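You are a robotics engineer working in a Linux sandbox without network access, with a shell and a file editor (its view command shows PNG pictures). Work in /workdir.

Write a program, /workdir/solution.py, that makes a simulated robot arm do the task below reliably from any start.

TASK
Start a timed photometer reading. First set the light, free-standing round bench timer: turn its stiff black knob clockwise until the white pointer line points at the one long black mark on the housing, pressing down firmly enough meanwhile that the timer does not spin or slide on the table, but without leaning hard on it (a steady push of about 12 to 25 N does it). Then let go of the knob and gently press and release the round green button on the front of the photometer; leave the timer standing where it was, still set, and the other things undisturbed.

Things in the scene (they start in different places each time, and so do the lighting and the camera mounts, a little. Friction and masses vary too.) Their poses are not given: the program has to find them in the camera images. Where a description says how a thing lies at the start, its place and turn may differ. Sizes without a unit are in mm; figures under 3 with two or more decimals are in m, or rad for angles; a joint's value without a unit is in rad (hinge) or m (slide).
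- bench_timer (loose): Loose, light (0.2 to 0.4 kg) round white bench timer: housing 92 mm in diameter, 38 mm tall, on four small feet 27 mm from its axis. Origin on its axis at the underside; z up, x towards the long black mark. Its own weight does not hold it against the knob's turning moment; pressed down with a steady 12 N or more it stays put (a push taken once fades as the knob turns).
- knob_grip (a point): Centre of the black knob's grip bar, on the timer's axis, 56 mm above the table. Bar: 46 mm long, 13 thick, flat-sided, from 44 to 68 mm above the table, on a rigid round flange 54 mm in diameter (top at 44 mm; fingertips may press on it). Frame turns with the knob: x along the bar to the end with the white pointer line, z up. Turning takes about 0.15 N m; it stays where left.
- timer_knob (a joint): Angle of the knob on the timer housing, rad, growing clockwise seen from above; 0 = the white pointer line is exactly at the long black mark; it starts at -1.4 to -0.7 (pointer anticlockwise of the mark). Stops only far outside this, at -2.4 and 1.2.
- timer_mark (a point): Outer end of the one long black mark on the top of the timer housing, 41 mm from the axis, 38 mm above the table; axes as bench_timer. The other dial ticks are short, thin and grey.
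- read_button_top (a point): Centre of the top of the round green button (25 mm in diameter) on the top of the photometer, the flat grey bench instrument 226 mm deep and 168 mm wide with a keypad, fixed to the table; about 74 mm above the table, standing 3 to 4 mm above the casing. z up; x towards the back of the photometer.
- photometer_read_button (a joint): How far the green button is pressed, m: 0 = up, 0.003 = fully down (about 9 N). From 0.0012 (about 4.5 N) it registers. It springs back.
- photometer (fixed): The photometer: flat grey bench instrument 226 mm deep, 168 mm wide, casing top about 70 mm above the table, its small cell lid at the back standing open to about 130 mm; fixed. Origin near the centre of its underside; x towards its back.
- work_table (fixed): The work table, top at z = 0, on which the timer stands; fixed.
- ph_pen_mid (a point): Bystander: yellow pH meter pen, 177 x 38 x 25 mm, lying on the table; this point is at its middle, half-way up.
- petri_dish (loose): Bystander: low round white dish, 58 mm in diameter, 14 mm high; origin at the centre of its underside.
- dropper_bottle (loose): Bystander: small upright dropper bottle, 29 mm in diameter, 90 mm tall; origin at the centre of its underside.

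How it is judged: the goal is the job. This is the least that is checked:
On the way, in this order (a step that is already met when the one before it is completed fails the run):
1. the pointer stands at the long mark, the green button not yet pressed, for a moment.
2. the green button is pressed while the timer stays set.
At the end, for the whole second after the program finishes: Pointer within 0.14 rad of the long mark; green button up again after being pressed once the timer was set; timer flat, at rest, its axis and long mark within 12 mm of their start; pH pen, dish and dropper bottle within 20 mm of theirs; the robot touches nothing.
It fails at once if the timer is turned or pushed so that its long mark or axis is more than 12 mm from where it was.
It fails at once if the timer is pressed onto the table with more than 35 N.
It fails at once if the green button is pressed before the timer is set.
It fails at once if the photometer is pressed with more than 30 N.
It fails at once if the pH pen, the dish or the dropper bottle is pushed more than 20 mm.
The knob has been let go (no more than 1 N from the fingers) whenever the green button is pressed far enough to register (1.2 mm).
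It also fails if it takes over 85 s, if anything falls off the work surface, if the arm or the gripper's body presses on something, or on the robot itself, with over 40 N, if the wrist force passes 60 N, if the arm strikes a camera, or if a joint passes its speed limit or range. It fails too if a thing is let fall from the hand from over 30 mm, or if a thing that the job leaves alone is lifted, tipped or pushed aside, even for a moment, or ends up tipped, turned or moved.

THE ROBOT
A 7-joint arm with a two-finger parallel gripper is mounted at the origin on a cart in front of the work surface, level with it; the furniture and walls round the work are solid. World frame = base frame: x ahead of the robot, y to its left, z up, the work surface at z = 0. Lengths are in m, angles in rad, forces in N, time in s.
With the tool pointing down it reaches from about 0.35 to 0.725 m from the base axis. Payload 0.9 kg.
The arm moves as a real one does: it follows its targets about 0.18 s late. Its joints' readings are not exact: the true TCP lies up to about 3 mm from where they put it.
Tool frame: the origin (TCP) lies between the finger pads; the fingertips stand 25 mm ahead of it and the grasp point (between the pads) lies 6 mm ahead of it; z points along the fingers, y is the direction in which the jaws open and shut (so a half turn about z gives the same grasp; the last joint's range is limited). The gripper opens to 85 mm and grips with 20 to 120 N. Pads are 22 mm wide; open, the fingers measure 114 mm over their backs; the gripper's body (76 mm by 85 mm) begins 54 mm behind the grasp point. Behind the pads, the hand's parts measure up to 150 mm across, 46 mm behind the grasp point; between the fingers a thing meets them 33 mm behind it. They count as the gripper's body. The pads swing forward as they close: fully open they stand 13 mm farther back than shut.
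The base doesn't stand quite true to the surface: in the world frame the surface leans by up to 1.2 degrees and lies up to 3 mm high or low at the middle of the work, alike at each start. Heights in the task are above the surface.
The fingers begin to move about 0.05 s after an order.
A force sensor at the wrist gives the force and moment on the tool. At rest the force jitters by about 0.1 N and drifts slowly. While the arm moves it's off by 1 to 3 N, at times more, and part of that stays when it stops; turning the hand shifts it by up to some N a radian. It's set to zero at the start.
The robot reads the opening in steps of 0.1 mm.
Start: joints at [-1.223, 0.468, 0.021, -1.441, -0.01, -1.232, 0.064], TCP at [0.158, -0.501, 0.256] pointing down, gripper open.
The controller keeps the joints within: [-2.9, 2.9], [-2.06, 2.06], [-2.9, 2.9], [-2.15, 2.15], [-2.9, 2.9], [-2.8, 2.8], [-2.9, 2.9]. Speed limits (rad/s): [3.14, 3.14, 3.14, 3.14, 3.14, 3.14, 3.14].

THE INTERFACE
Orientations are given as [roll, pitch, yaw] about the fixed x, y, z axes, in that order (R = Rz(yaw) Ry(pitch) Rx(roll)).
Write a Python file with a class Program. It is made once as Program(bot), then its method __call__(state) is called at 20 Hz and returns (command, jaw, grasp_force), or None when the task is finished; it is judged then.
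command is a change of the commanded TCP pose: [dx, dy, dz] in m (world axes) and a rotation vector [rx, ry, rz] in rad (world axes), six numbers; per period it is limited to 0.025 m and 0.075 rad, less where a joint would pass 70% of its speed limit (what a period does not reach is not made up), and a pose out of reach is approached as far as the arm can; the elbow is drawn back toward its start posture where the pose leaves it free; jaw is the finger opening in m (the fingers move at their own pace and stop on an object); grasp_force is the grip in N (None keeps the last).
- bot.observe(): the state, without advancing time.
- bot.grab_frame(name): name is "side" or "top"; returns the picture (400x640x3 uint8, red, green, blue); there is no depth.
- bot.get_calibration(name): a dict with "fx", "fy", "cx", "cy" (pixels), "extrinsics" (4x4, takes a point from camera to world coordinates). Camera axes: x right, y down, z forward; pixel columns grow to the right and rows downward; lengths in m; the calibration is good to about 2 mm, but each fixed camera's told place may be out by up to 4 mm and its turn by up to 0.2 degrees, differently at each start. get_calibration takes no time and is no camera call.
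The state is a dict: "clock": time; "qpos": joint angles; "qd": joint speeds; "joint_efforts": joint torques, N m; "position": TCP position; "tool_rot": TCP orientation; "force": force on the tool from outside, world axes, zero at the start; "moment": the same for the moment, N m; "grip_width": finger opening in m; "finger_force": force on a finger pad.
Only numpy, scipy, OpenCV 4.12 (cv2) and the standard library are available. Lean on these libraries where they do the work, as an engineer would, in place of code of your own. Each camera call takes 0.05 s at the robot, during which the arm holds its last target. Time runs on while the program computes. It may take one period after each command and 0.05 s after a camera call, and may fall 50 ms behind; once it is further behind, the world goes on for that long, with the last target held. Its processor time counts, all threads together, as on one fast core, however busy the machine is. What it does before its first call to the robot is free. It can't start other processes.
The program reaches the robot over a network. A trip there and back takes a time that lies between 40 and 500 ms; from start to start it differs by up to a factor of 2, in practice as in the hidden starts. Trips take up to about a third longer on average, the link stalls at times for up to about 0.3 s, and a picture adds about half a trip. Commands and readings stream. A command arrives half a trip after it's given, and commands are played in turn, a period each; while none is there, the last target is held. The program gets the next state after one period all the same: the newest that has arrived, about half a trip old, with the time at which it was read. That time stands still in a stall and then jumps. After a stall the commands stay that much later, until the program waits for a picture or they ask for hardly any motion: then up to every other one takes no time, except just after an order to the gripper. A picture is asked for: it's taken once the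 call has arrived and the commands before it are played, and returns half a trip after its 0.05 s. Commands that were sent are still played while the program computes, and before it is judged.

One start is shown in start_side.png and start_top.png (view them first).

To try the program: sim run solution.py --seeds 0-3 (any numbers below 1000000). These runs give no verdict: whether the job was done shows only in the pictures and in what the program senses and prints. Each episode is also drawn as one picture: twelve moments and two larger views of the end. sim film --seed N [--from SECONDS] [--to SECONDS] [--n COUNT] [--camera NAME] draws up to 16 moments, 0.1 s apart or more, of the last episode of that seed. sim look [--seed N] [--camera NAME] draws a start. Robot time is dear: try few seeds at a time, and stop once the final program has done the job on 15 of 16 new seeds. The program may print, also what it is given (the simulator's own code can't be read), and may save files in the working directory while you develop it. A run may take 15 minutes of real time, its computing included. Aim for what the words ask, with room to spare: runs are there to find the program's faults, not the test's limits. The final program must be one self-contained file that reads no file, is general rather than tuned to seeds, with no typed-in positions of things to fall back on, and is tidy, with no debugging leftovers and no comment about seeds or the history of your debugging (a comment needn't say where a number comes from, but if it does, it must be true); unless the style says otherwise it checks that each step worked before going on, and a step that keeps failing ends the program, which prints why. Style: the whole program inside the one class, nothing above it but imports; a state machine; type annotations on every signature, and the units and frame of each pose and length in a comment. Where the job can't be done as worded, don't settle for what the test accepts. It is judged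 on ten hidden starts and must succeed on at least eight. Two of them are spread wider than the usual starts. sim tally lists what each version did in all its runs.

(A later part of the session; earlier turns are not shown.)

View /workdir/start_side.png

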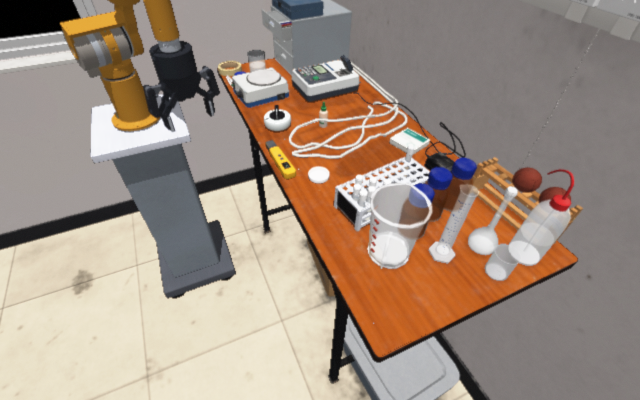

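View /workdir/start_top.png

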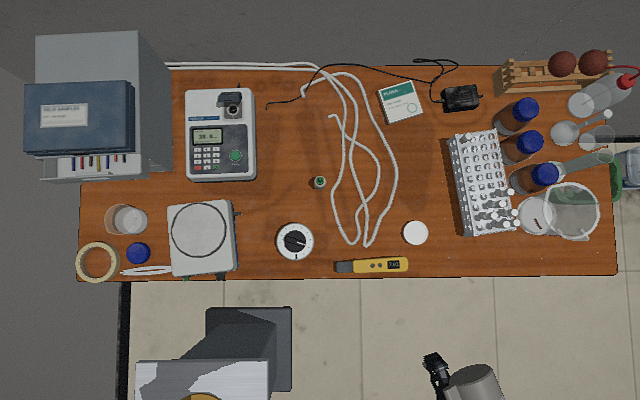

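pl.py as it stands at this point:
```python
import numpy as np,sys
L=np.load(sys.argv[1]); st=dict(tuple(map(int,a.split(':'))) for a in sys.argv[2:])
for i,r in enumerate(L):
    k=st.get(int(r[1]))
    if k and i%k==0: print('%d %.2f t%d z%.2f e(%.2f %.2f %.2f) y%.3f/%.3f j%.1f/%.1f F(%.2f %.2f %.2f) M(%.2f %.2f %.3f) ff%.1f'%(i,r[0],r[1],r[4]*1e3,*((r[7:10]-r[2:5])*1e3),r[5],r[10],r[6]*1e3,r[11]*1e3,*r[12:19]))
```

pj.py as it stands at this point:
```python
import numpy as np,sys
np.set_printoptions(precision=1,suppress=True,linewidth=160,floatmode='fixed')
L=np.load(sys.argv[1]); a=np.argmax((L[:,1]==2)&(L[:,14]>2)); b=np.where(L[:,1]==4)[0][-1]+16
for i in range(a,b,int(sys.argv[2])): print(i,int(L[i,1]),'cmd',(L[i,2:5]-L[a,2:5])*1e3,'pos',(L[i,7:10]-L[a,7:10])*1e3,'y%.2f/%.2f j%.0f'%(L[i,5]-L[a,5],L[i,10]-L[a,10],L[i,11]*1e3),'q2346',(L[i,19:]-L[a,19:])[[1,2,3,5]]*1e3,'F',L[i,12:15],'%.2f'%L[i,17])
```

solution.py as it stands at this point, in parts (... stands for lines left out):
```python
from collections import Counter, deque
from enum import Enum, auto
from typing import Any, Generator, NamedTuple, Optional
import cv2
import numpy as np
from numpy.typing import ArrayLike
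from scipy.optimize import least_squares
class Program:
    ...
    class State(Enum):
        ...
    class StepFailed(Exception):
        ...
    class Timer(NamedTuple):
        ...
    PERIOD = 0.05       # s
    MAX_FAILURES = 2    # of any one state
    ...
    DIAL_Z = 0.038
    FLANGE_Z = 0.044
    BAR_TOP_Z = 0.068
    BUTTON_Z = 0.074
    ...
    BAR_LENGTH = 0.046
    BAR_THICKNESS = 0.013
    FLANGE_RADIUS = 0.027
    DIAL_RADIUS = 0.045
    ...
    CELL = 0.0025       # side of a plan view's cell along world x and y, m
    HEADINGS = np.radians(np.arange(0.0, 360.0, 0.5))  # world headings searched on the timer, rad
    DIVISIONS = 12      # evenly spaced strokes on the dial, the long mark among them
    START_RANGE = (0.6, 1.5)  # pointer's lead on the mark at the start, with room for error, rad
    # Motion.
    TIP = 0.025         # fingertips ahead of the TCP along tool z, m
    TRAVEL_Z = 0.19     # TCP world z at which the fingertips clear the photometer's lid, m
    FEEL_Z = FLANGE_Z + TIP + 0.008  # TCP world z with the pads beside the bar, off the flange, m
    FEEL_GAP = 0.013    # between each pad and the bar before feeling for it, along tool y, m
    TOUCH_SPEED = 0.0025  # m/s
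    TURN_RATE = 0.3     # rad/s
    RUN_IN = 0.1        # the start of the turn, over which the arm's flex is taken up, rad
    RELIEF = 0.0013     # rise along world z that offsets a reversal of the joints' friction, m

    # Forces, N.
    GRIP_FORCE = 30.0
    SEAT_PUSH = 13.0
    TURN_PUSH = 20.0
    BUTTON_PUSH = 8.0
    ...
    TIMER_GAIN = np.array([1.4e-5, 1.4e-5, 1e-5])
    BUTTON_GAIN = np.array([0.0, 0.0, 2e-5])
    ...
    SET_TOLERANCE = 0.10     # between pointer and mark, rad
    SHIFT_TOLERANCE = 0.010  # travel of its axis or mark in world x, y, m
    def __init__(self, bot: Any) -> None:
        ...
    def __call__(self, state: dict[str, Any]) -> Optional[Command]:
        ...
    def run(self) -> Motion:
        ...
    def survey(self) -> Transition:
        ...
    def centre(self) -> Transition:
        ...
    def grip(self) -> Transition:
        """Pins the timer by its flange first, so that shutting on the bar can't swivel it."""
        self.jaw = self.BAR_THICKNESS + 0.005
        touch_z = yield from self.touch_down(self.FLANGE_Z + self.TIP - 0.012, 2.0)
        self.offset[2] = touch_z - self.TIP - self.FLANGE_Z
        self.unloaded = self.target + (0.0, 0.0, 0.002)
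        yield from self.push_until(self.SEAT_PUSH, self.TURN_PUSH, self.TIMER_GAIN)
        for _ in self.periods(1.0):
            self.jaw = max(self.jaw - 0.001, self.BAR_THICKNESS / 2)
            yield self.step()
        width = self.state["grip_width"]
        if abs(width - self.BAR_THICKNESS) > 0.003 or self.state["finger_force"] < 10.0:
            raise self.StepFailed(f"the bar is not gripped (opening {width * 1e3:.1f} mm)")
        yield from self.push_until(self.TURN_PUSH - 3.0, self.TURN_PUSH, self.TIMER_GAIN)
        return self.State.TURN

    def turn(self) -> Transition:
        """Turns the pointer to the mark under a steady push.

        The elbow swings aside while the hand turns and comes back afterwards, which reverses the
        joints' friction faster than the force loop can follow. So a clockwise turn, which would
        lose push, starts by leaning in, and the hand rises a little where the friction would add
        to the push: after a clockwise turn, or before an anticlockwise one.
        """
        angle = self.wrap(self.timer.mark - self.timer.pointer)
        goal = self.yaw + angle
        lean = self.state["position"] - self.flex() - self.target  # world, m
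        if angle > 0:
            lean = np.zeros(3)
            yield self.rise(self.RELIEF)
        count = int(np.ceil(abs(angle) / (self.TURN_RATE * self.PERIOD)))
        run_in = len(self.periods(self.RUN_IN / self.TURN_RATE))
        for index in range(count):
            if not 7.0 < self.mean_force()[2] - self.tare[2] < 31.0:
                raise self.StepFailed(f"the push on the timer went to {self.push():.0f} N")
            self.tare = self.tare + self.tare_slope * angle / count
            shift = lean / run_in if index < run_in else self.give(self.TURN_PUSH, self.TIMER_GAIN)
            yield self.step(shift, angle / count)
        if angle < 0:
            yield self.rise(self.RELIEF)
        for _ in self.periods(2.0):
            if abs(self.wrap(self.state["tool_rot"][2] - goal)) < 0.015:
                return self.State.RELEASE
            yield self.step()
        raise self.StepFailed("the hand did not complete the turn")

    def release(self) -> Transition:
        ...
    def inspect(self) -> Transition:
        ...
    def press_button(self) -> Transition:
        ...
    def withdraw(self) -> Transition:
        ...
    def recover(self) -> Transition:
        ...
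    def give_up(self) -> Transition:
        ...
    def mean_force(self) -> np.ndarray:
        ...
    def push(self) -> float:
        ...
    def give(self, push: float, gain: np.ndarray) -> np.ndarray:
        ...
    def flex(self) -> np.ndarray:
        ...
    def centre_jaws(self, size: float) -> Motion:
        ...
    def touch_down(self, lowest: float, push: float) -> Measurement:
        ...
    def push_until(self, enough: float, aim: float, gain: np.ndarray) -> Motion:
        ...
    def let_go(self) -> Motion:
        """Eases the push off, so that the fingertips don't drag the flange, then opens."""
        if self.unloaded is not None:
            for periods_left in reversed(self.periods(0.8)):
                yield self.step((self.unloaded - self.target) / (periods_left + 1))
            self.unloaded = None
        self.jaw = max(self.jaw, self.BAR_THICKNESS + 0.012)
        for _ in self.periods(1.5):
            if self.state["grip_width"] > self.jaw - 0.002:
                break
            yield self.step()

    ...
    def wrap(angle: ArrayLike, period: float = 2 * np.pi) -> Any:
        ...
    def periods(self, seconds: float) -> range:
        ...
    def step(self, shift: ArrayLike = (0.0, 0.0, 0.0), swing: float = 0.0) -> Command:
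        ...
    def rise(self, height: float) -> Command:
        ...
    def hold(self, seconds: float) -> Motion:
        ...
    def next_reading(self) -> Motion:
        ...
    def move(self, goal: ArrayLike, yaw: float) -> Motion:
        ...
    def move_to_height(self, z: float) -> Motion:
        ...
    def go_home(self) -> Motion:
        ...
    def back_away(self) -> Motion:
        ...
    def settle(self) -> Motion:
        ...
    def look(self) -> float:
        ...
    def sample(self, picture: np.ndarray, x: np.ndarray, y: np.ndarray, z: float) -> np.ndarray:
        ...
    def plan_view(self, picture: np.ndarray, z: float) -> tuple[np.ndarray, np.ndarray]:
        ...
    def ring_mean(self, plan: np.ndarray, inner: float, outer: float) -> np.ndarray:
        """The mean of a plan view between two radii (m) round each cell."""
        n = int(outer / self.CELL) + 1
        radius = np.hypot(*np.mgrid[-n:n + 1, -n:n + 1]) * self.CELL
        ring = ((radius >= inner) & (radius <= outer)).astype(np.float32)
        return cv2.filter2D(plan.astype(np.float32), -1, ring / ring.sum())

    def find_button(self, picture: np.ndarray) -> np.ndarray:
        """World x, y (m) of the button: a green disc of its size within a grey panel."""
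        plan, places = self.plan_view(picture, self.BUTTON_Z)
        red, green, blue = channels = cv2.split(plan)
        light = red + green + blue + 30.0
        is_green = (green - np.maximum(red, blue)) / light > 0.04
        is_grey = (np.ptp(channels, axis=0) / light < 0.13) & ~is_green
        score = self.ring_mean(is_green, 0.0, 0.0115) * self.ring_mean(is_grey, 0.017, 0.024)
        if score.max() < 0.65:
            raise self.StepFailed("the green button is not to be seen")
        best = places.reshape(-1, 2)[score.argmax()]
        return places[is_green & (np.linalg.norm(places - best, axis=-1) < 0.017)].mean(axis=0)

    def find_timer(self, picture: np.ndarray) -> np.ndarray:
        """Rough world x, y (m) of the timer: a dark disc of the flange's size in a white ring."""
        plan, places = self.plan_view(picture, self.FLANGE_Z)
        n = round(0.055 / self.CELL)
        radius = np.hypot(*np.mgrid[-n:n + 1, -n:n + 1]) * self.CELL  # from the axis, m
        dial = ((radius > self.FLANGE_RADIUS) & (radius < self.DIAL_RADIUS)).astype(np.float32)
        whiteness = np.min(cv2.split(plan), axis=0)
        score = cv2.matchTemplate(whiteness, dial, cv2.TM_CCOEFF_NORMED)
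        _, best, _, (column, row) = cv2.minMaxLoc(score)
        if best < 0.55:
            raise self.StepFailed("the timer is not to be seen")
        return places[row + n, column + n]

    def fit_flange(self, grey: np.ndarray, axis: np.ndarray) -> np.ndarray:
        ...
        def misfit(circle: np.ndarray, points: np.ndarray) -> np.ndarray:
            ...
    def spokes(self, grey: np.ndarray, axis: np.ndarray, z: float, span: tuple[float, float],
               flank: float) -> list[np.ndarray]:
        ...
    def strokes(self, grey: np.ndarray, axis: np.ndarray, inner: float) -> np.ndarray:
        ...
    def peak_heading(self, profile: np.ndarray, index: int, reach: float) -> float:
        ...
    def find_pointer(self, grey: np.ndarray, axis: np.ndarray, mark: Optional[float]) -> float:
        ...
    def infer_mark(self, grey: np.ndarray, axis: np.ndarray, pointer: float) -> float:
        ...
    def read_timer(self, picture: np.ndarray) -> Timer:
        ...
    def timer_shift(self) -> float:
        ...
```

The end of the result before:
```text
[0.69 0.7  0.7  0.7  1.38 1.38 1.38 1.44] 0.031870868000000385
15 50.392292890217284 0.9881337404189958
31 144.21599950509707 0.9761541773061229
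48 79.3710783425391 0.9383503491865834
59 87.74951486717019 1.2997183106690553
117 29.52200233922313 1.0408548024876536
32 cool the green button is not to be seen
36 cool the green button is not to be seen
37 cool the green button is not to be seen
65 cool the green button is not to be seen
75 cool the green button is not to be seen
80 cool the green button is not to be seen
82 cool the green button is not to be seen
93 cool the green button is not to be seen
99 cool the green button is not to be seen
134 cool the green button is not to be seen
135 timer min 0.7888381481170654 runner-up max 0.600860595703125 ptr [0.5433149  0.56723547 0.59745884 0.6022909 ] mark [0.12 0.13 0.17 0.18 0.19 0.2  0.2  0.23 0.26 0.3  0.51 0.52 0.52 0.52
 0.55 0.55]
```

```bash
cd /workdir; python3 - <<'E'
s=open('solution.py').read()
def rep(a,b):
    global s
    assert s.count(a)==1,a
    s=s.replace(a,b)
rep('best < 0.55','best < 0.62')
rep('red, green, blue = channels = cv2.split(plan)','red, green, blue = cv2.split(plan)')
rep('''        is_green = (green - np.maximum(red, blue)) / light > 0.04
        is_grey = (np.ptp(channels, axis=0) / light < 0.13) & ~is_green
''','''        is_green = ((green - red) / light > 0.08) & ((green - blue) / light > 0.02)
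        is_grey = ((red - blue) / light < 0.13) & ~is_green
''')
open('solution.py','w').write(s)
E
python3 tv3.py | tail; python3 - <<'E'
exec(open('tv3.py').read().split('P=Program')[0])
P=Program.__new__(Program); rm=P.ring_mean; K=[]; R=[]
def spy(*a): K.append(rm(*a)); return K[-1]
P.ring_mean=spy
for im,P.camera in S:
    P.find_button(im); s=K[-1]*K[-2]; r=cv2.minMaxLoc(s); cv2.circle(s,r[3],10,0,-1); R.append((r[1],s.max()))
R=np.array(R);print(R[:,0].min(),R[:,1].max())
E
sim run solution.py --seeds 2006,3000-3007 | grep -v -e printed | sed 's/(forces smoothed.*limit)//'
```

```text
75 haze the green button is not to be seen
75 warm [  0.   314.45   0.     0.  ]
135 timer min 0.7888381481170654 runner-up max 0.600860595703125 ptr [0.5433149  0.56723547 0.59745884 0.6022909 ] mark [0.12 0.13 0.17 0.18 0.19 0.2  0.2  0.23 0.26 0.3  0.51 0.52 0.52 0.52
 0.55 0.55]
0.8115940690040588 0.8857225179672241
seed 2006: ran (44.11 s)
  peaks : {'wrist_N': 24.23, 'joint_speed': 0.42}
    Timer set: pointer -0.014 rad from the mark, timer moved 0.4 mm.
    Button pressed 2.3 mm with 7.1 N.
seed 3000: ran (42.16 s)
  peaks : {'wrist_N': 23.88, 'joint_speed': 0.33}
    Timer set: pointer -0.003 rad from the mark, timer moved 1.6 mm.
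    Button pressed 2.5 mm with 7.3 N.
seed 3001: ran (43.57 s)
  peaks : {'wrist_N': 24.53, 'joint_speed': 0.33}
    Timer set: pointer +0.012 rad from the mark, timer moved 0.4 mm.
    Button pressed 2.3 mm with 7.3 N.
seed 3002: ran (44.81 s)
  peaks : {'wrist_N': 23.98, 'joint_speed': 0.34}
    Timer set: pointer +0.012 rad from the mark, timer moved 0.9 mm.
    Button pressed 2.4 mm with 7.3 N.
seed 3003: ran (44.04 s)
  peaks : {'wrist_N': 22.7, 'joint_speed': 0.47}
    Timer set: pointer -0.014 rad from the mark, timer moved 0.3 mm.
    Button pressed 2.3 mm with 7.2 N.
seed 3004: ran (44.02 s)
  peaks : {'wrist_N': 27.08, 'joint_speed': 0.34}
    Timer set: pointer +0.064 rad from the mark, timer moved 5.1 mm.
    Button pressed 2.4 mm with 7.2 N.
seed 3005: ran (44.07 s)
  peaks : {'wrist_N': 24.86, 'joint_speed': 0.35}
    Timer set: pointer +0.046 rad from the mark, timer moved 0.2 mm.
    Button pressed 2.4 mm with 7.3 N.
seed 3006: ran (45.4 s)
  peaks : {'wrist_N': 24.56, 'joint_speed': 0.34}
    Timer set: pointer +0.043 rad from the mark, timer moved 0.8 mm.
    Button pressed 2.3 mm with 7.2 N.
seed 3007: ran (42.29 s)
  peaks : {'wrist_N': 24.11, 'joint_speed': 0.33}
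    Timer set: pointer +0.009 rad from the mark, timer moved 0.6 mm.
    Button pressed 2.4 mm with 7.2 N.
seed 2006 drawn, picture: /workdir/pics/film_57_2006.png
seed 3000 drawn, picture: /workdir/pics/film_57_3000.png
seed 3001 drawn, picture: /workdir/pics/film_57_3001.png
seed 3002 drawn, picture: /workdir/pics/film_57_3002.png
seed 3003 drawn, picture: /workdir/pics/film_57_3003.png
seed 3004 drawn, picture: /workdir/pics/film_57_3004.png
seed 3005 drawn, picture: /workdir/pics/film_57_3005.png
seed 3006 drawn, picture: /workdir/pics/film_57_3006.png
seed 3007 drawn, picture: /workdir/pics/film_57_3007.png
9 run
```

```bash
cd /workdir; cat > tb.py <<'E'
exec(open('tv3.py').read().split('P=Program')[0])
P=Program.__new__(Program)
F={'id':lambda i:i,'dark':lambda i:i*.5,'bright':lambda i:i*1.5,'haze':lambda i:i*.7+55,'warm':lambda i:i*[1.15,1,.8],'cool':lambda i:i*[.85,1,1.15],'green':lambda i:i*[.93,1.05,.93]}
PL=[]
for im,P.camera in S: PL.append(P.plan_view(im,.074)[0])
for a,b,c in((.08,.02,.13),(.08,.02,.06),(.06,.02,.08),(.06,.02,.05),(.06,.025,.03),(0,0,0)):
  out=[]
  for n,f in F.items():
    R=[]
    for p in PL:
        r,g,bl=cv2.split(f(p).clip(0,255).astype('f4')); l=r+g+bl+30
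        if a:
            G=((g-r)/l>a)&((g-bl)/l>b); s=P.ring_mean(G,0,.0115)*P.ring_mean(((r-bl)/l<c)&~G,.017,.024)
        else:
            G=((g-r)/l>.06)&((g-bl)/l>.02); s=P.ring_mean(G,0,.0115)*P.ring_mean(((r-g)/l<.06)&~G,.017,.024)
        m=cv2.minMaxLoc(s); cv2.circle(s,m[3],10,0,-1); R.append((m[1],s.max()))
    R=np.array(R); out.append('%s %.2f/%.2f'%(n,R[:,0].min(),R[:,1].max()))
  print(a,b,c,*out)
E
python3 tb.py; cat solution.py tail.txt > dev.py; sim run dev.py --seeds 3004 | tee o.txt; f=$(grep -o 'data/log_[0-9]*.npy' o.txt); python3 pl.py $f 1:2 | grep -B1 -A2 -v 'ff0.0'; python3 pj.py $f 4
```

```text
0.08 0.02 0.13 id 0.81/0.89 dark 0.77/0.85 bright 0.84/0.89 haze 0.33/0.68 warm 0.67/0.84 cool 0.88/0.38 green 0.97/0.89
0.08 0.02 0.06 id 0.81/0.87 dark 0.77/0.84 bright 0.84/0.87 haze 0.30/0.66 warm 0.00/0.18 cool 0.88/0.38 green 0.97/0.88
0.06 0.02 0.08 id 0.88/0.87 dark 0.88/0.84 bright 0.88/0.87 haze 0.30/0.65 warm 0.01/0.23 cool 0.88/0.38 green 0.93/0.86
0.06 0.02 0.05 id 0.88/0.87 dark 0.88/0.84 bright 0.88/0.87 haze 0.30/0.65 warm 0.00/0.13 cool 0.88/0.38 green 0.93/0.85
0.06 0.025 0.03 id 0.86/0.82 dark 0.87/0.84 bright 0.86/0.82 haze 0.29/0.49 warm 0.00/0.06 cool 0.86/0.36 green 0.95/0.84
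0 0 0 id 0.88/0.87 dark 0.88/0.85 bright 0.88/0.87 haze 0.31/0.65 warm 0.69/0.87 cool 0.88/0.38 green 0.93/0.87
seed 3004: ran (44.02 s)
  peaks (forces smoothed over 0.04 s; joint_speed as a share of its limit): {'wrist_N': 27.08, 'joint_speed': 0.34}
  printed:
    Timer set: pointer +0.064 rad from the mark, timer moved 5.1 mm.
    Button pressed 2.4 mm with 7.2 N.
    data/log_50050.npy axis [ 0.501 -0.261] turn 1.20 off [-0.5 -2.  -0.7] slide [1.8 0.9] swivel -0.081 ptr-yaw -0.034
    Fz feel 2.4 grip 25.6 turning 13.8..23.2 turn/rel max 25.1 button 7.3 q7 1.21
seed 3004 drawn, picture: /workdir/pics/film_58_3004.png
1 run
126 6.67 t1 z77.00 e(0.06 -0.31 0.61) y-0.779/-0.779 j48.0/51.0 F(-0.02 -0.05 -0.06) M(0.02 -0.02 0.005) ff0.0
128 6.77 t1 z77.00 e(0.04 -0.34 0.62) y-0.779/-0.779 j47.0/50.0 F(-0.05 -0.06 0.21) M(-0.03 0.03 -0.015) ff0.1
130 6.85 t1 z77.00 e(-0.22 -0.64 0.70) y-0.779/-0.779 j47.0/49.0 F(-1.07 -0.72 0.57) M(-0.14 0.19 -0.016) ff0.5
132 6.97 t1 z77.00 e(-0.50 -0.99 0.79) y-0.779/-0.779 j47.0/48.1 F(-1.65 -0.99 1.31) M(-0.19 0.31 -0.001) ff0.9
134 7.06 t1 z77.00 e(-0.45 -1.03 0.83) y-0.779/-0.780 j72.0/47.0 F(-1.79 -1.23 1.95) M(-0.33 0.37 -0.003) ff1.2
136 7.16 t1 z77.00 e(0.26 -0.32 0.83) y-0.779/-0.779 j72.0/47.0 F(-1.46 -1.58 1.89) M(-0.36 0.31 -0.000) ff1.2
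138 7.26 t1 z77.00 e(1.04 0.56 0.77) y-0.779/-0.779 j72.0/47.0 F(-1.81 -1.70 2.05) M(-0.36 0.34 0.004) ff1.2
140 7.37 t1 z77.00 e(1.39 1.38 0.54) y-0.776/-0.779 j72.0/52.9 F(0.46 0.13 0.08) M(0.01 -0.00 -0.003) ff0.0
142 7.46 t1 z77.00 e(1.54 1.86 0.34) y-0.754/-0.778 j72.0/66.1 F(0.19 0.30 -0.00) M(0.01 -0.01 -0.021) ff0.0
--
244 12.56 t1 z77.00 e(0.23 -0.37 0.61) y0.792/0.792 j13.0/16.0 F(0.08 -0.12 0.01) M(0.00 0.01 -0.040) ff0.0
246 12.66 t1 z77.00 e(0.33 -0.48 0.67) y0.792/0.792 j12.5/15.1 F(0.67 -0.54 -0.62) M(-0.07 -0.11 -0.020) ff0.4
248 12.77 t1 z77.00 e(0.45 -0.69 0.78) y0.792/0.792 j12.5/14.0 F(0.61 -0.90 -0.16) M(-0.14 -0.13 -0.032) ff0.5
250 12.87 t1 z77.00 e(0.38 -0.60 0.73) y0.792/0.792 j12.5/13.1 F(-0.41 -0.54 0.04) M(-0.11 0.02 -0.033) ff2.7
252 12.97 t1 z77.00 e(0.19 -0.44 0.77) y0.792/0.792 j39.0/12.8 F(0.31 -0.91 0.53) M(-0.20 -0.12 -0.025) ff11.1
254 13.06 t1 z77.00 e(-0.17 -0.08 0.77) y0.792/0.792 j39.0/12.8 F(0.09 -0.96 0.94) M(-0.20 -0.06 -0.023) ff11.1
256 13.15 t1 z77.00 e(-0.37 0.12 0.77) y0.792/0.792 j39.0/12.8 F(0.33 -1.13 0.83) M(-0.24 -0.11 -0.012) ff11.1
346 2 cmd [0.0 0.0 0.0] pos [0.0 0.0 0.0] y0.00/0.00 j18 q2346 [0.0 0.0 0.0 0.0] F [-0.3  0.4  2.5] -0.03
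350 2 cmd [0.0 0.0 0.0] pos [ 0.1 -0.1 -0.1] y0.00/0.00 j18 q2346 [ 0.5 -1.4  0.3  0.6] F [-1.3  1.4  6.7] -0.03
354 2 cmd [0.0 0.0 0.0] pos [ 0.1 -0.1 -0.1] y0.00/0.00 j18 q2346 [ 0.7 -2.4  0.5  0.7] F [-1.6  1.6  7.1] -0.03
358 2 cmd [-0.1  0.1 -0.4] pos [ 0.1 -0.1 -0.1] y0.00/0.00 j18 q2346 [ 0.8 -3.3  0.8  0.7] F [-1.6  1.4  7.2] -0.05
362 2 cmd [-0.2  0.2 -0.9] pos [ 0.1 -0.1 -0.2] y0.00/0.00 j18 q2346 [ 1.0 -4.2  1.0  0.7] F [-1.6  1.6  7.8] -0.04
366 2 cmd [-0.3  0.2 -1.2] pos [ 0.2 -0.2 -0.2] y0.00/0.00 j18 q2346 [ 1.2 -5.2  1.0  1.3] F [-2.3  2.0 10.0] -0.04
370 2 cmd [-0.4  0.4 -1.6] pos [ 0.2 -0.2 -0.3] y0.00/0.00 j18 q2346 [ 1.3 -6.1  1.0  1.9] F [-2.6  2.3 11.8] -0.06
374 2 cmd [-0.5  0.4 -1.7] pos [ 0.3 -0.2 -0.3] y0.00/-0.00 j18 q2346 [ 1.4 -6.9  1.0  2.4] F [-3.1  2.6 13.3] -0.04
378 2 cmd [-0.5  0.4 -1.7] pos [ 0.6 -0.6 -0.3] y0.00/-0.00 j17 q2346 [ 1.6 -7.9  1.1  4.0] F [-1.7  0.9 13.0] -0.03
382 2 cmd [-0.5  0.4 -1.7] pos [ 0.3 -0.1 -0.2] y0.00/0.00 j13 q2346 [ 1.4 -8.8  1.1  2.7] F [-8.1  6.3 25.6] 0.01
386 2 cmd [-0.5  0.4 -1.7] pos [ 0.2 -0.1 -0.2] y0.00/0.00 j13 q2346 [ 1.4 -9.4  1.1  2.6] F [-7.2  5.8 24.4] 0.01
390 2 cmd [-0.5  0.4 -1.7] pos [ 0.2 -0.1 -0.2] y0.00/0.00 j13 q2346 [ 1.5 -9.8  1.1  2.7] F [-6.6  5.3 23.4] 0.00
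394 3 cmd [-1.4  1.1 -2.2] pos [ 0.2 -0.1 -0.2] y-0.03/0.00 j13 q2346 [  1.5 -10.3   1.1   2.7] F [-6.0  4.9 22.2] 0.02
398 3 cmd [-3.2  2.5 -3.2] pos [ 0.1 -0.0 -0.1] y-0.09/-0.00 j13 q2346 [  1.5 -11.6   1.2   2.9] F [-4.1  4.2 19.1] 0.09
402 3 cmd [-3.8  3.0 -3.6] pos [ 0.8  0.1 -0.2] y-0.15/-0.04 j12 q2346 [  2.2 -22.9   1.2   8.7] F [-2.1  2.9 14.5] 0.09
406 3 cmd [-3.9  3.1 -3.9] pos [ 1.1  0.2 -0.2] y-0.21/-0.10 j13 q2346 [  3.3 -37.7   1.1  14.6] F [-0.8  1.3 15.2] 0.12
410 3 cmd [-3.8  3.1 -4.0] pos [ 0.9  0.3 -0.2] y-0.27/-0.16 j13 q2346 [  4.6 -51.3   1.5  17.8] F [ 2.8  0.2 18.5] 0.12
414 3 cmd [-3.7  3.1 -4.0] pos [ 0.9  0.3 -0.2] y-0.33/-0.21 j13 q2346 [  6.8 -63.4   4.1  17.9] F [ 1.4  0.6 20.3] 0.12
418 3 cmd [-3.7  3.2 -3.9] pos [ 0.9  0.3 -0.2] y-0.39/-0.28 j13 q2346 [  9.2 -76.0   7.0  17.5] F [-0.3  1.9 22.5] 0.14
422 3 cmd [-3.7  3.3 -3.8] pos [ 0.9  0.3 -0.2] y-0.45/-0.34 j13 q2346 [ 11.5 -86.3  10.0  16.2] F [-0.4  1.4 22.1] 0.11
426 3 cmd [-3.7  3.4 -3.7] pos [ 0.9  0.4 -0.2] y-0.50/-0.39 j13 q2346 [ 13.6 -96.3  12.6  15.2] F [ 0.1  1.2 21.7] 0.13
430 3 cmd [-3.7  3.4 -3.6] pos [ 0.9  0.4 -0.2] y-0.56/-0.46 j13 q2346 [  15.7 -106.0   15.1   14.2] F [ 0.3  1.2 21.5] 0.13
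434 3 cmd [-3.7  3.5 -3.6] pos [ 0.9  0.4 -0.2] y-0.62/-0.52 j13 q2346 [  17.5 -114.6   17.4   13.3] F [ 1.0  1.1 20.6] 0.13
438 3 cmd [-3.6  3.5 -3.6] pos [ 0.9  0.5 -0.2] y-0.68/-0.57 j13 q2346 [  19.3 -122.2   19.4   12.4] F [ 0.4  0.5 20.3] 0.13
442 3 cmd [-3.6  3.6 -3.6] pos [ 0.9  0.5 -0.2] y-0.74/-0.63 j13 q2346 [  21.0 -129.6   21.4   11.4] F [ 0.6  0.6 20.0] 0.12
446 3 cmd [-3.6  3.6 -3.6] pos [ 0.9  0.5 -0.2] y-0.80/-0.69 j13 q2346 [  22.6 -136.5   23.3   10.5] F [ 0.7  0.4 20.0] 0.12
450 3 cmd [-3.6  3.6 -3.6] pos [ 0.9  0.5 -0.1] y-0.86/-0.75 j13 q2346 [  24.2 -142.9   25.1    9.6] F [-0.0  0.6 20.3] 0.13
454 3 cmd [-3.6  3.7 -3.5] pos [ 0.9  0.6 -0.1] y-0.92/-0.81 j13 q2346 [  25.6 -148.9   26.7    8.7] F [ 0.2  0.4 20.5] 0.14
458 3 cmd [-3.6  3.7 -3.5] pos [ 0.9  0.6 -0.1] y-0.98/-0.87 j13 q2346 [  26.9 -154.4   28.2    7.9] F [ 0.0  0.5 20.0] 0.15
462 3 cmd [-3.5  3.7 -3.5] pos [ 0.9  0.6 -0.1] y-1.04/-0.93 j13 q2346 [  28.2 -159.5   29.6    7.2] F [ 0.4  0.7 20.0] 0.15
466 3 cmd [-3.5  3.7 -3.5] pos [ 0.9  0.6 -0.1] y-1.10/-0.99 j13 q2346 [  29.4 -164.3   30.9    6.5] F [ 0.2  0.3 20.0] 0.14
470 3 cmd [-3.5  3.8 -3.5] pos [ 0.9  0.7 -0.1] y-1.16/-1.05 j13 q2346 [  30.4 -168.5   32.1    5.9] F [ 0.1  0.5 19.8] 0.14
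474 3 cmd [-3.5  3.8 -2.2] pos [ 0.9  0.7 -0.1] y-1.20/-1.11 j13 q2346 [  31.5 -173.0   33.3    5.2] F [ 0.4  1.0 20.2] 0.15
478 3 cmd [-3.5  3.8 -2.2] pos [ 0.9  0.7 -0.1] y-1.20/-1.17 j13 q2346 [  32.4 -176.6   34.3    4.6] F [ 1.2  0.7 18.5] 0.13
482 4 cmd [-3.1  3.3 -1.7] pos [ 0.9  0.7 -0.1] y-1.20/-1.20 j13 q2346 [  32.4 -176.6   34.3    4.4] F [ 1.0 -0.1 17.7] 0.15
486 4 cmd [-2.2  2.4 -0.6] pos [ 1.1  0.8 -0.2] y-1.20/-1.20 j13 q2346 [  31.7 -168.9   34.3    2.9] F [-1.5  0.8 23.4] 0.15
490 4 cmd [-1.3  1.4  0.4] pos [ 1.1  0.7 -0.1] y-1.20/-1.20 j13 q2346 [  30.3 -158.5   34.2    0.6] F [-1.8  1.2 21.1] 0.15
494 4 cmd [-0.4  0.5  1.5] pos [ 1.2  0.6 -0.1] y-1.20/-1.20 j13 q2346 [  28.8 -147.8   34.2   -2.1] F [-0.8  1.2 18.5] 0.13
498 4 cmd [0.0 0.0 2.0] pos [1.4 0.5 0.0] y-1.20/-1.20 j13 q2346 [  27.9 -138.6   35.0   -5.2] F [-0.3  1.6 14.7] 0.07
502 4 cmd [0.0 0.0 2.0] pos [ 2.0  1.5 -0.2] y-1.20/-1.20 j21 q2346 [  27.4 -128.5   36.1   -9.1] F [ 1.7  5.0 11.6] -0.03
506 5 cmd [ 0.0  0.0 10.8] pos [ 2.5  2.1 -0.3] y-1.20/-1.20 j25 q2346 [  26.4 -119.7   36.0  -10.5] F [-0.3  4.6  8.7] -0.02
510 5 cmd [ 0.0  0.0 34.8] pos [2.1 0.5 0.9] y-1.20/-1.20 j25 q2346 [  23.9 -113.5   35.9  -12.5] F [ 1.0 -0.2 -0.2] -0.02
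514 5 cmd [ 0.0  0.0 66.8] pos [-1.3  0.9 14.0] y-1.20/-1.20 j25 q2346 [   0.3 -105.3   36.6  -42.5] F [-0.1  0.6  0.2] -0.00
```

```bash
cd /workdir; cat > tb.py <<'E'
exec(open('tv3.py').read().split('P=Program')[0])
P=Program.__new__(Program)
F={'id':lambda i:i,'dark':lambda i:i*.5,'bright':lambda i:i*1.5,'haze':lambda i:i*.7+55,'warm':lambda i:i*[1.15,1,.8],'cool':lambda i:i*[.85,1,1.15],'green':lambda i:i*[.93,1.05,.93]}
PL=[]
for im,P.camera in S: p,pl=P.plan_view(im,.074); PL.append(p)
for n,f in F.items():
    R=[]
    for p in PL:
        r,g,bl=cv2.split(f(p).clip(0,255).astype('f4')); l=r+g+bl+30
        G=((g-r)/l>.05)&((g-bl)/l>.015); s=P.ring_mean(G,0,.0115)*P.ring_mean(((r-bl)/l<.14)&~G,.017,.024)
        k=P.ring_mean(g,.017,.024)/(P.ring_mean(g,0,.0115)+1); s0=s.copy(); s=s*(k<1)
        m=cv2.minMaxLoc(s); cv2.circle(s,m[3],10,0,-1); cv2.circle(s0,m[3],10,0,-1); R.append((m[1],s.max(),k[m[3][::-1]],s0.max(),k.flat[s0.argmax()],*pl.reshape(-1,2)[s0.argmax()]))
    R=np.array(R); print(n,'%.2f/%.2f ratio max %.2f'%(R[:,0].min(),R[:,1].max(),R[:,2].max()),'worst rival',R[R[:,3].argmax(),3:].round(2))
E
python3 tb.py
```

```text
id 0.94/0.51 ratio max 0.80 worst rival [ 0.89  1.43  0.8  -0.46]
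dark 0.90/0.54 ratio max 0.77 worst rival [ 0.9   1.37  0.8  -0.45]
bright 0.96/0.61 ratio max 0.80 worst rival [ 0.89  1.29  0.8  -0.45]
haze 0.74/0.52 ratio max 0.88 worst rival [ 0.84  1.25  0.8  -0.46]
warm 0.74/0.52 ratio max 0.78 worst rival [ 0.87  1.43  0.8  -0.45]
cool 0.88/0.45 ratio max 0.80 worst rival [ 0.45  0.84  0.65 -0.26]
green 0.51/0.77 ratio max 0.99 worst rival [ 0.82  1.25  0.8  -0.46]
```

```bash
cd /workdir; python3 - <<'E'
s=open('solution.py').read()
def rep(a,b):
    global s
    assert s.count(a)==1,a
    s=s.replace(a,b)
rep('return cv2.filter2D(plan.astype(np.float32), -1, ring / ring.sum())','''return cv2.filter2D(plan.astype(np.float32), -1, ring / ring.sum(),
                            borderType=cv2.BORDER_CONSTANT)''')
rep('> 0.08) & ((green - blue) / light > 0.02)','> 0.06) & ((green - blue) / light > 0.018)')
rep('''        if score.max() < 0.65:''','''        score *= self.ring_mean(green, 0.017, 0.024) < self.ring_mean(green, 0.0, 0.0115)
        if score.max() < 0.65:''')
rep('within a grey panel','within a darker grey panel')
rep("    RUN_IN = 0.1        # the start of the turn, over which the arm's flex is taken up, rad\n","    RUN_IN = 0.4        # the start of the turn, in which it gathers speed and leans in, s\n")
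i=s.index('        count = int(');j=s.index('        if angle < 0:')
s=s[:i]+'''        run_in = len(self.periods(self.RUN_IN))
        count = 0
        while abs(goal - self.yaw) > 1e-6:
            if not 7.0 < self.mean_force()[2] - self.tare[2] < 31.0:
                raise self.StepFailed(f"the push on the timer went to {self.push():.0f} N")
            count += 1
            most = self.TURN_RATE * self.PERIOD * min(count / run_in, 1.0)  # yaw, rad
            swing = np.clip(goal - self.yaw, -most, most)
            self.tare = self.tare + self.tare_slope * swing
            shift = lean / run_in if count <= run_in else self.give(self.TURN_PUSH, self.TIMER_GAIN)
            yield self.step(shift, swing)
'''+s[j:]
rep('''            self.unloaded = None
''','''            for _ in self.periods(0.8):
                if self.push() < 8.0:
                    break
                yield self.rise(self.TOUCH_SPEED * self.PERIOD * self.fresh)
            self.unloaded = None
''')
rep('(0.0, 0.0, 0.002)','(0.0, 0.0, 0.0015)')
open('solution.py','w').write(s)
E
sed -i 's/>.05)&((g-bl)\/l>.015)/>.06)\&((g-bl)\/l>.018)/; s/<.14/<.13/' tb.py; python3 tb.py; python3 tv3.py
cat solution.py tail.txt > dev.py; sim run dev.py --seeds 3004,31,2 | grep -v -e drawn -e printed;  python3 pj.py data/log_50050.npy 3 | sed -n '12,28p;44,70p'; python3 pj.py data/log_42685.npy 3 | tail -16
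```

```text
id 0.88/0.52 ratio max 0.80 worst rival [ 0.67  1.32  0.78 -0.5 ]
dark 0.88/0.55 ratio max 0.80 worst rival [ 0.68  1.29  0.77 -0.5 ]
bright 0.88/0.57 ratio max 0.80 worst rival [ 0.66  1.22  0.78 -0.5 ]
haze 0.29/0.49 ratio max 0.87 worst rival [ 0.49  0.99  0.78 -0.45]
warm 0.48/0.47 ratio max 0.78 worst rival [ 0.55  1.32  0.78 -0.5 ]
cool 0.88/0.38 ratio max 0.80 worst rival [ 0.38  0.84  0.65 -0.26]
green 0.92/0.72 ratio max 0.80 worst rival [ 0.72  0.69  0.66 -0.  ]
75 haze the green button is not to be seen
75 warm the green button is not to be seen
135 timer min 0.7888381481170654 runner-up max 0.600860595703125 ptr [0.5433149  0.56723547 0.59745884 0.6022909 ] mark [0.12 0.13 0.17 0.18 0.19 0.2  0.2  0.23 0.26 0.3  0.51 0.52 0.52 0.52
 0.55 0.55]
seed 3004: ran (44.88 s)
  peaks (forces smoothed over 0.04 s; joint_speed as a share of its limit): {'wrist_N': 27.08, 'joint_speed': 0.34}
    Timer set: pointer +0.026 rad from the mark, timer moved 2.7 mm.
    Button pressed 2.2 mm with 7.1 N.
    data/log_50050.npy axis [ 0.501 -0.261] turn 1.20 off [-0.5 -2.  -0.7] slide [1.3 0.9] swivel -0.030 ptr-yaw -0.019
    Fz feel 2.4 grip 25.6 turning 14.9..22.3 turn/rel max 25.9 button 7.3 q7 1.21
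seed 31: ran (44.66 s)
  peaks (forces smoothed over 0.04 s; joint_speed as a share of its limit): {'wrist_N': 26.23, 'joint_speed': 0.35}
    Timer set: pointer -0.019 rad from the mark, timer moved 0.7 mm.
    Button pressed 2.4 mm with 7.2 N.
    data/log_56557.npy axis [ 0.566 -0.296] turn 0.98 off [-3.1 -1.4 -0. ] slide [ 0.4 -0.3] swivel 0.005 ptr-yaw -0.035
    Fz feel 3.8 grip 23.9 turning 15.6..25.7 turn/rel max 25.7 button 7.3 q7 1.99
seed 2: ran (44.28 s)
  peaks (forces smoothed over 0.04 s; joint_speed as a share of its limit): {'wrist_N': 22.74, 'joint_speed': 0.33}
    Timer set: pointer -0.063 rad from the mark, timer moved 0.6 mm.
    Button pressed 2.4 mm with 7.2 N.
    data/log_42685.npy axis [ 0.427 -0.188] turn 0.97 off [-2.1  0.2 -2.3] slide [0.2 0.5] swivel -0.003 ptr-yaw -0.086
    Fz feel 3.6 grip 21.3 turning 14.9..23.1 turn/rel max 23.6 button 7.3 q7 1.61
3 run
379 2 cmd [-0.5  0.4 -1.7] pos [ 0.8 -0.7 -0.2] y0.00/0.00 j15 q2346 [ 1.5 -8.2  1.2  4.9] F [-3.0  2.7 16.6] -0.03
382 2 cmd [-0.5  0.4 -1.7] pos [ 0.3 -0.1 -0.2] y0.00/0.00 j13 q2346 [ 1.4 -8.8  1.1  2.7] F [-8.1  6.3 25.6] 0.01
385 2 cmd [-0.5  0.4 -1.7] pos [ 0.2 -0.1 -0.2] y0.00/0.00 j13 q2346 [ 1.4 -9.2  1.1  2.6] F [-7.4  5.8 24.8] 0.01
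388 2 cmd [-0.5  0.4 -1.7] pos [ 0.2 -0.1 -0.2] y0.00/0.00 j13 q2346 [ 1.5 -9.6  1.1  2.7] F [-6.8  5.4 23.9] 0.01
391 2 cmd [-0.5  0.4 -1.7] pos [ 0.2 -0.1 -0.2] y0.00/0.00 j13 q2346 [  1.5 -10.0   1.1   2.7] F [-6.4  5.2 23.1] 0.01
394 3 cmd [-1.3  1.0 -2.1] pos [ 0.2 -0.1 -0.2] y-0.01/0.00 j13 q2346 [  1.5 -10.3   1.1   2.7] F [-6.0  4.9 22.2] 0.02
397 3 cmd [-2.5  2.0 -2.8] pos [ 0.2 -0.1 -0.2] y-0.03/0.00 j13 q2346 [  1.5 -10.6   1.1   2.8] F [-5.7  4.9 21.7] 0.00
400 3 cmd [-3.7  2.9 -3.5] pos [ 0.2 -0.0 -0.1] y-0.07/-0.00 j13 q2346 [  1.5 -12.2   1.1   3.3] F [-5.4  4.4 19.6] 0.08
403 3 cmd [-3.9  3.0 -3.5] pos [ 0.5  0.0 -0.2] y-0.11/-0.02 j13 q2346 [  1.5 -18.1  -0.0   8.2] F [-3.7  3.4 19.2] 0.12
406 3 cmd [-4.0  3.2 -3.6] pos [ 0.5  0.1 -0.2] y-0.16/-0.05 j13 q2346 [  1.5 -26.8  -1.3  12.8] F [-2.9  2.2 17.7] 0.12
409 3 cmd [-4.1  3.2 -3.7] pos [ 0.3  0.2 -0.2] y-0.20/-0.09 j13 q2346 [  2.2 -37.2  -1.5  15.9] F [-0.7  0.7 17.1] 0.12
412 3 cmd [-4.0  3.2 -3.7] pos [ 0.2  0.3 -0.2] y-0.25/-0.14 j13 q2346 [  3.3 -48.0  -0.9  18.0] F [ 1.6 -0.6 17.9] 0.13
415 3 cmd [-4.0  3.2 -3.8] pos [ 0.2  0.3 -0.2] y-0.29/-0.18 j13 q2346 [  5.0 -57.2   1.2  17.9] F [ 1.0 -0.2 19.3] 0.12
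418 3 cmd [-4.0  3.2 -3.7] pos [ 0.2  0.3 -0.2] y-0.34/-0.23 j13 q2346 [  6.8 -67.1   3.4  17.8] F [-0.5  1.4 21.6] 0.14
421 3 cmd [-4.0  3.3 -3.7] pos [ 0.2  0.3 -0.2] y-0.38/-0.27 j13 q2346 [  8.6 -75.8   5.6  17.3] F [-1.1  1.7 21.9] 0.13
424 3 cmd [-4.0  3.3 -3.6] pos [ 0.2  0.4 -0.2] y-0.43/-0.32 j13 q2346 [ 10.2 -83.6   7.8  16.4] F [-0.7  1.3 21.8] 0.13
427 3 cmd [-4.1  3.4 -3.6] pos [ 0.2  0.4 -0.2] y-0.47/-0.36 j13 q2346 [ 11.8 -91.0   9.7  15.7] F [-0.8  1.4 21.7] 0.12
475 3 cmd [-4.1  3.8 -3.5] pos [ 0.2  0.7 -0.1] y-1.19/-1.08 j13 q2346 [  30.4 -172.3   31.0    6.0] F [ 0.1  1.0 20.4] 0.13
478 3 cmd [-4.1  3.8 -2.2] pos [ 0.2  0.7 -0.1] y-1.20/-1.13 j13 q2346 [  31.2 -175.5   31.9    5.6] F [ 0.7  0.9 19.7] 0.13
481 3 cmd [-4.1  3.8 -2.2] pos [ 0.2  0.7 -0.1] y-1.20/-1.17 j13 q2346 [  31.8 -177.9   32.5    5.2] F [ 0.1  0.7 19.4] 0.13
484 4 cmd [-3.8  3.6 -1.9] pos [ 0.2  0.8 -0.1] y-1.20/-1.19 j13 q2346 [  31.8 -177.9   32.5    5.1] F [ 1.2 -0.0 17.9] 0.14
487 4 cmd [-3.1  2.9 -1.2] pos [ 0.3  0.8 -0.2] y-1.20/-1.20 j13 q2346 [  31.7 -174.2   32.6    4.2] F [-0.8  0.7 25.9] 0.16
490 4 cmd [-2.3  2.2 -0.6] pos [ 0.4  0.8 -0.1] y-1.20/-1.20 j13 q2346 [  30.6 -166.9   32.5    2.8] F [-2.3  1.1 23.2] 0.15
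493 4 cmd [-1.5  1.4  0.1] pos [ 0.4  0.7 -0.1] y-1.20/-1.20 j13 q2346 [  29.6 -159.5   32.5    1.1] F [-2.4  1.4 22.2] 0.14
496 4 cmd [-0.8  0.7  0.8] pos [ 0.5  0.6 -0.1] y-1.20/-1.20 j13 q2346 [  28.5 -150.9   32.5   -1.0] F [-1.7  1.7 21.2] 0.16
499 4 cmd [0.0 0.0 1.5] pos [ 0.6  0.5 -0.1] y-1.20/-1.20 j13 q2346 [  27.9 -143.5   33.3   -3.8] F [-2.0  1.9 19.2] 0.11
502 4 cmd [0.0 0.0 1.9] pos [0.8 0.4 0.0] y-1.20/-1.20 j13 q2346 [  27.5 -136.8   34.5   -6.7] F [-2.1  2.3 17.5] 0.06
505 4 cmd [0.0 0.0 2.3] pos [1.0 0.3 0.1] y-1.20/-1.20 j13 q2346 [  27.0 -130.1   35.7   -9.6] F [-2.6  2.7 16.2] 0.05
508 4 cmd [0.0 0.0 2.6] pos [1.2 0.2 0.2] y-1.20/-1.20 j12 q2346 [  26.1 -123.7   35.6  -10.7] F [-2.5  2.6 13.0] 0.01
511 4 cmd [0.0 0.0 3.0] pos [1.4 0.1 0.3] y-1.20/-1.20 j12 q2346 [  25.3 -118.5   35.5  -11.5] F [-3.0  2.5 10.1] -0.06
514 4 cmd [0.0 0.0 3.1] pos [ 1.5 -0.0  0.5] y-1.20/-1.20 j12 q2346 [  24.4 -113.3   35.3  -12.2] F [-3.5  2.4  7.6] -0.07
517 4 cmd [0.0 0.0 3.1] pos [1.6 0.0 0.5] y-1.20/-1.20 j15 q2346 [  23.3 -108.0   34.1  -11.9] F [ 0.2 -0.4  0.4] -0.00
520 5 cmd [0.0 0.0 5.4] pos [1.2 0.5 0.5] y-1.20/-1.20 j25 q2346 [  21.4 -101.0   31.5  -11.9] F [0.2 0.3 0.1] -0.01
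523 5 cmd [ 0.0  0.0 16.6] pos [0.6 0.2 1.4] y-1.20/-1.20 j25 q2346 [ 17.9 -95.3  28.7 -11.9] F [ 0.4 -0.4  0.1] -0.00
526 5 cmd [ 0.0  0.0 35.6] pos [ 0.3 -0.1  3.8] y-1.20/-1.20 j25 q2346 [ 12.6 -89.9  27.5 -14.9] F [0.1 0.4 0.5] -0.02
529 5 cmd [ 0.0  0.0 59.1] pos [-1.8  0.8 11.1] y-1.20/-1.20 j25 q2346 [ -0.6 -86.3  27.9 -33.4] F [0.3 0.6 0.1] -0.01
532 5 cmd [ 0.0  0.0 83.4] pos [-1.1  0.5 27.8] y-1.20/-1.20 j25 q2346 [-24.7 -82.8  40.0 -68.0] F [-0.0 -0.1 -0.2] -0.01
479 4 cmd [-2.3  1.5  0.2] pos [ 0.2 -0.2 -0.1] y-0.97/-0.96 j13 q2346 [  37.3 -165.7   35.8   -6.2] F [-0.4 -0.1 22.0] 0.15
482 4 cmd [-1.6  1.0  0.6] pos [ 0.2 -0.2 -0.1] y-0.97/-0.97 j13 q2346 [  36.2 -159.4   35.8   -7.6] F [-1.0  0.3 21.2] 0.14
485 4 cmd [-0.8  0.5  1.1] pos [ 0.3 -0.3 -0.1] y-0.97/-0.97 j13 q2346 [  35.1 -152.8   35.8   -9.1] F [-1.2  0.5 20.2] 0.16
488 4 cmd [0.0 0.0 1.5] pos [ 0.4 -0.3 -0.1] y-0.97/-0.97 j13 q2346 [  34.1 -145.9   36.0  -11.0] F [-1.7  1.1 18.6] 0.15
491 4 cmd [0.0 0.0 1.9] pos [ 0.5 -0.4 -0.0] y-0.97/-0.97 j13 q2346 [  33.3 -139.7   36.5  -13.2] F [-2.2  1.5 17.2] 0.16
494 4 cmd [0.0 0.0 2.1] pos [ 0.6 -0.4 -0.0] y-0.97/-0.97 j13 q2346 [  32.9 -136.3   36.8  -14.4] F [-2.6  1.6 16.3] 0.13
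497 4 cmd [0.0 0.0 2.4] pos [ 0.8 -0.5  0.1] y-0.97/-0.97 j13 q2346 [  31.5 -128.7   36.8  -15.9] F [-3.0  1.5 12.3] 0.03
500 4 cmd [0.0 0.0 2.8] pos [ 1.0 -0.5  0.3] y-0.97/-0.97 j13 q2346 [  30.4 -124.0   36.7  -16.7] F [-3.8  1.6 10.0] -0.01
503 4 cmd [0.0 0.0 3.1] pos [ 1.2 -0.6  0.4] y-0.97/-0.97 j13 q2346 [  29.4 -119.6   36.4  -17.1] F [-4.1  1.6  8.1] -0.03
506 4 cmd [0.0 0.0 3.1] pos [ 1.2 -0.6  0.5] y-0.97/-0.97 j12 q2346 [  28.1 -114.6   35.4  -17.0] F [-2.8  0.5  4.5] -0.03
509 4 cmd [0.0 0.0 3.1] pos [ 1.2 -0.1  0.7] y-0.97/-0.97 j17 q2346 [  25.7 -108.0   33.5  -16.8] F [ 0.2 -0.0 -0.0] -0.00
512 5 cmd [0.0 0.0 8.2] pos [0.8 0.2 1.5] y-0.97/-0.97 j25 q2346 [  21.7 -101.3   30.6  -16.8] F [-0.2  0.1  0.3] 0.00
515 5 cmd [ 0.0  0.0 22.5] pos [ 0.3 -0.0  2.0] y-0.97/-0.97 j25 q2346 [ 19.3 -96.9  28.6 -16.8] F [ 0.0 -0.1 -0.2] -0.00
518 5 cmd [ 0.0  0.0 43.7] pos [-0.1  0.0  4.5] y-0.97/-0.97 j25 q2346 [ 13.4 -93.6  28.2 -22.5] F [-0.4 -0.0 -0.4] -0.01
521 5 cmd [ 0.0  0.0 68.2] pos [-0.9  0.3  6.6] y-0.97/-0.97 j25 q2346 [  8.7 -93.1  28.2 -28.7] F [ 0.0  0.2 -0.9] 0.00
524 5 cmd [ 0.0  0.0 92.1] pos [-0.6  0.1 32.1] y-0.97/-0.97 j25 q2346 [-37.4 -92.9  45.7 -90.4] F [0.4 0.5 0.7] -0.00
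```

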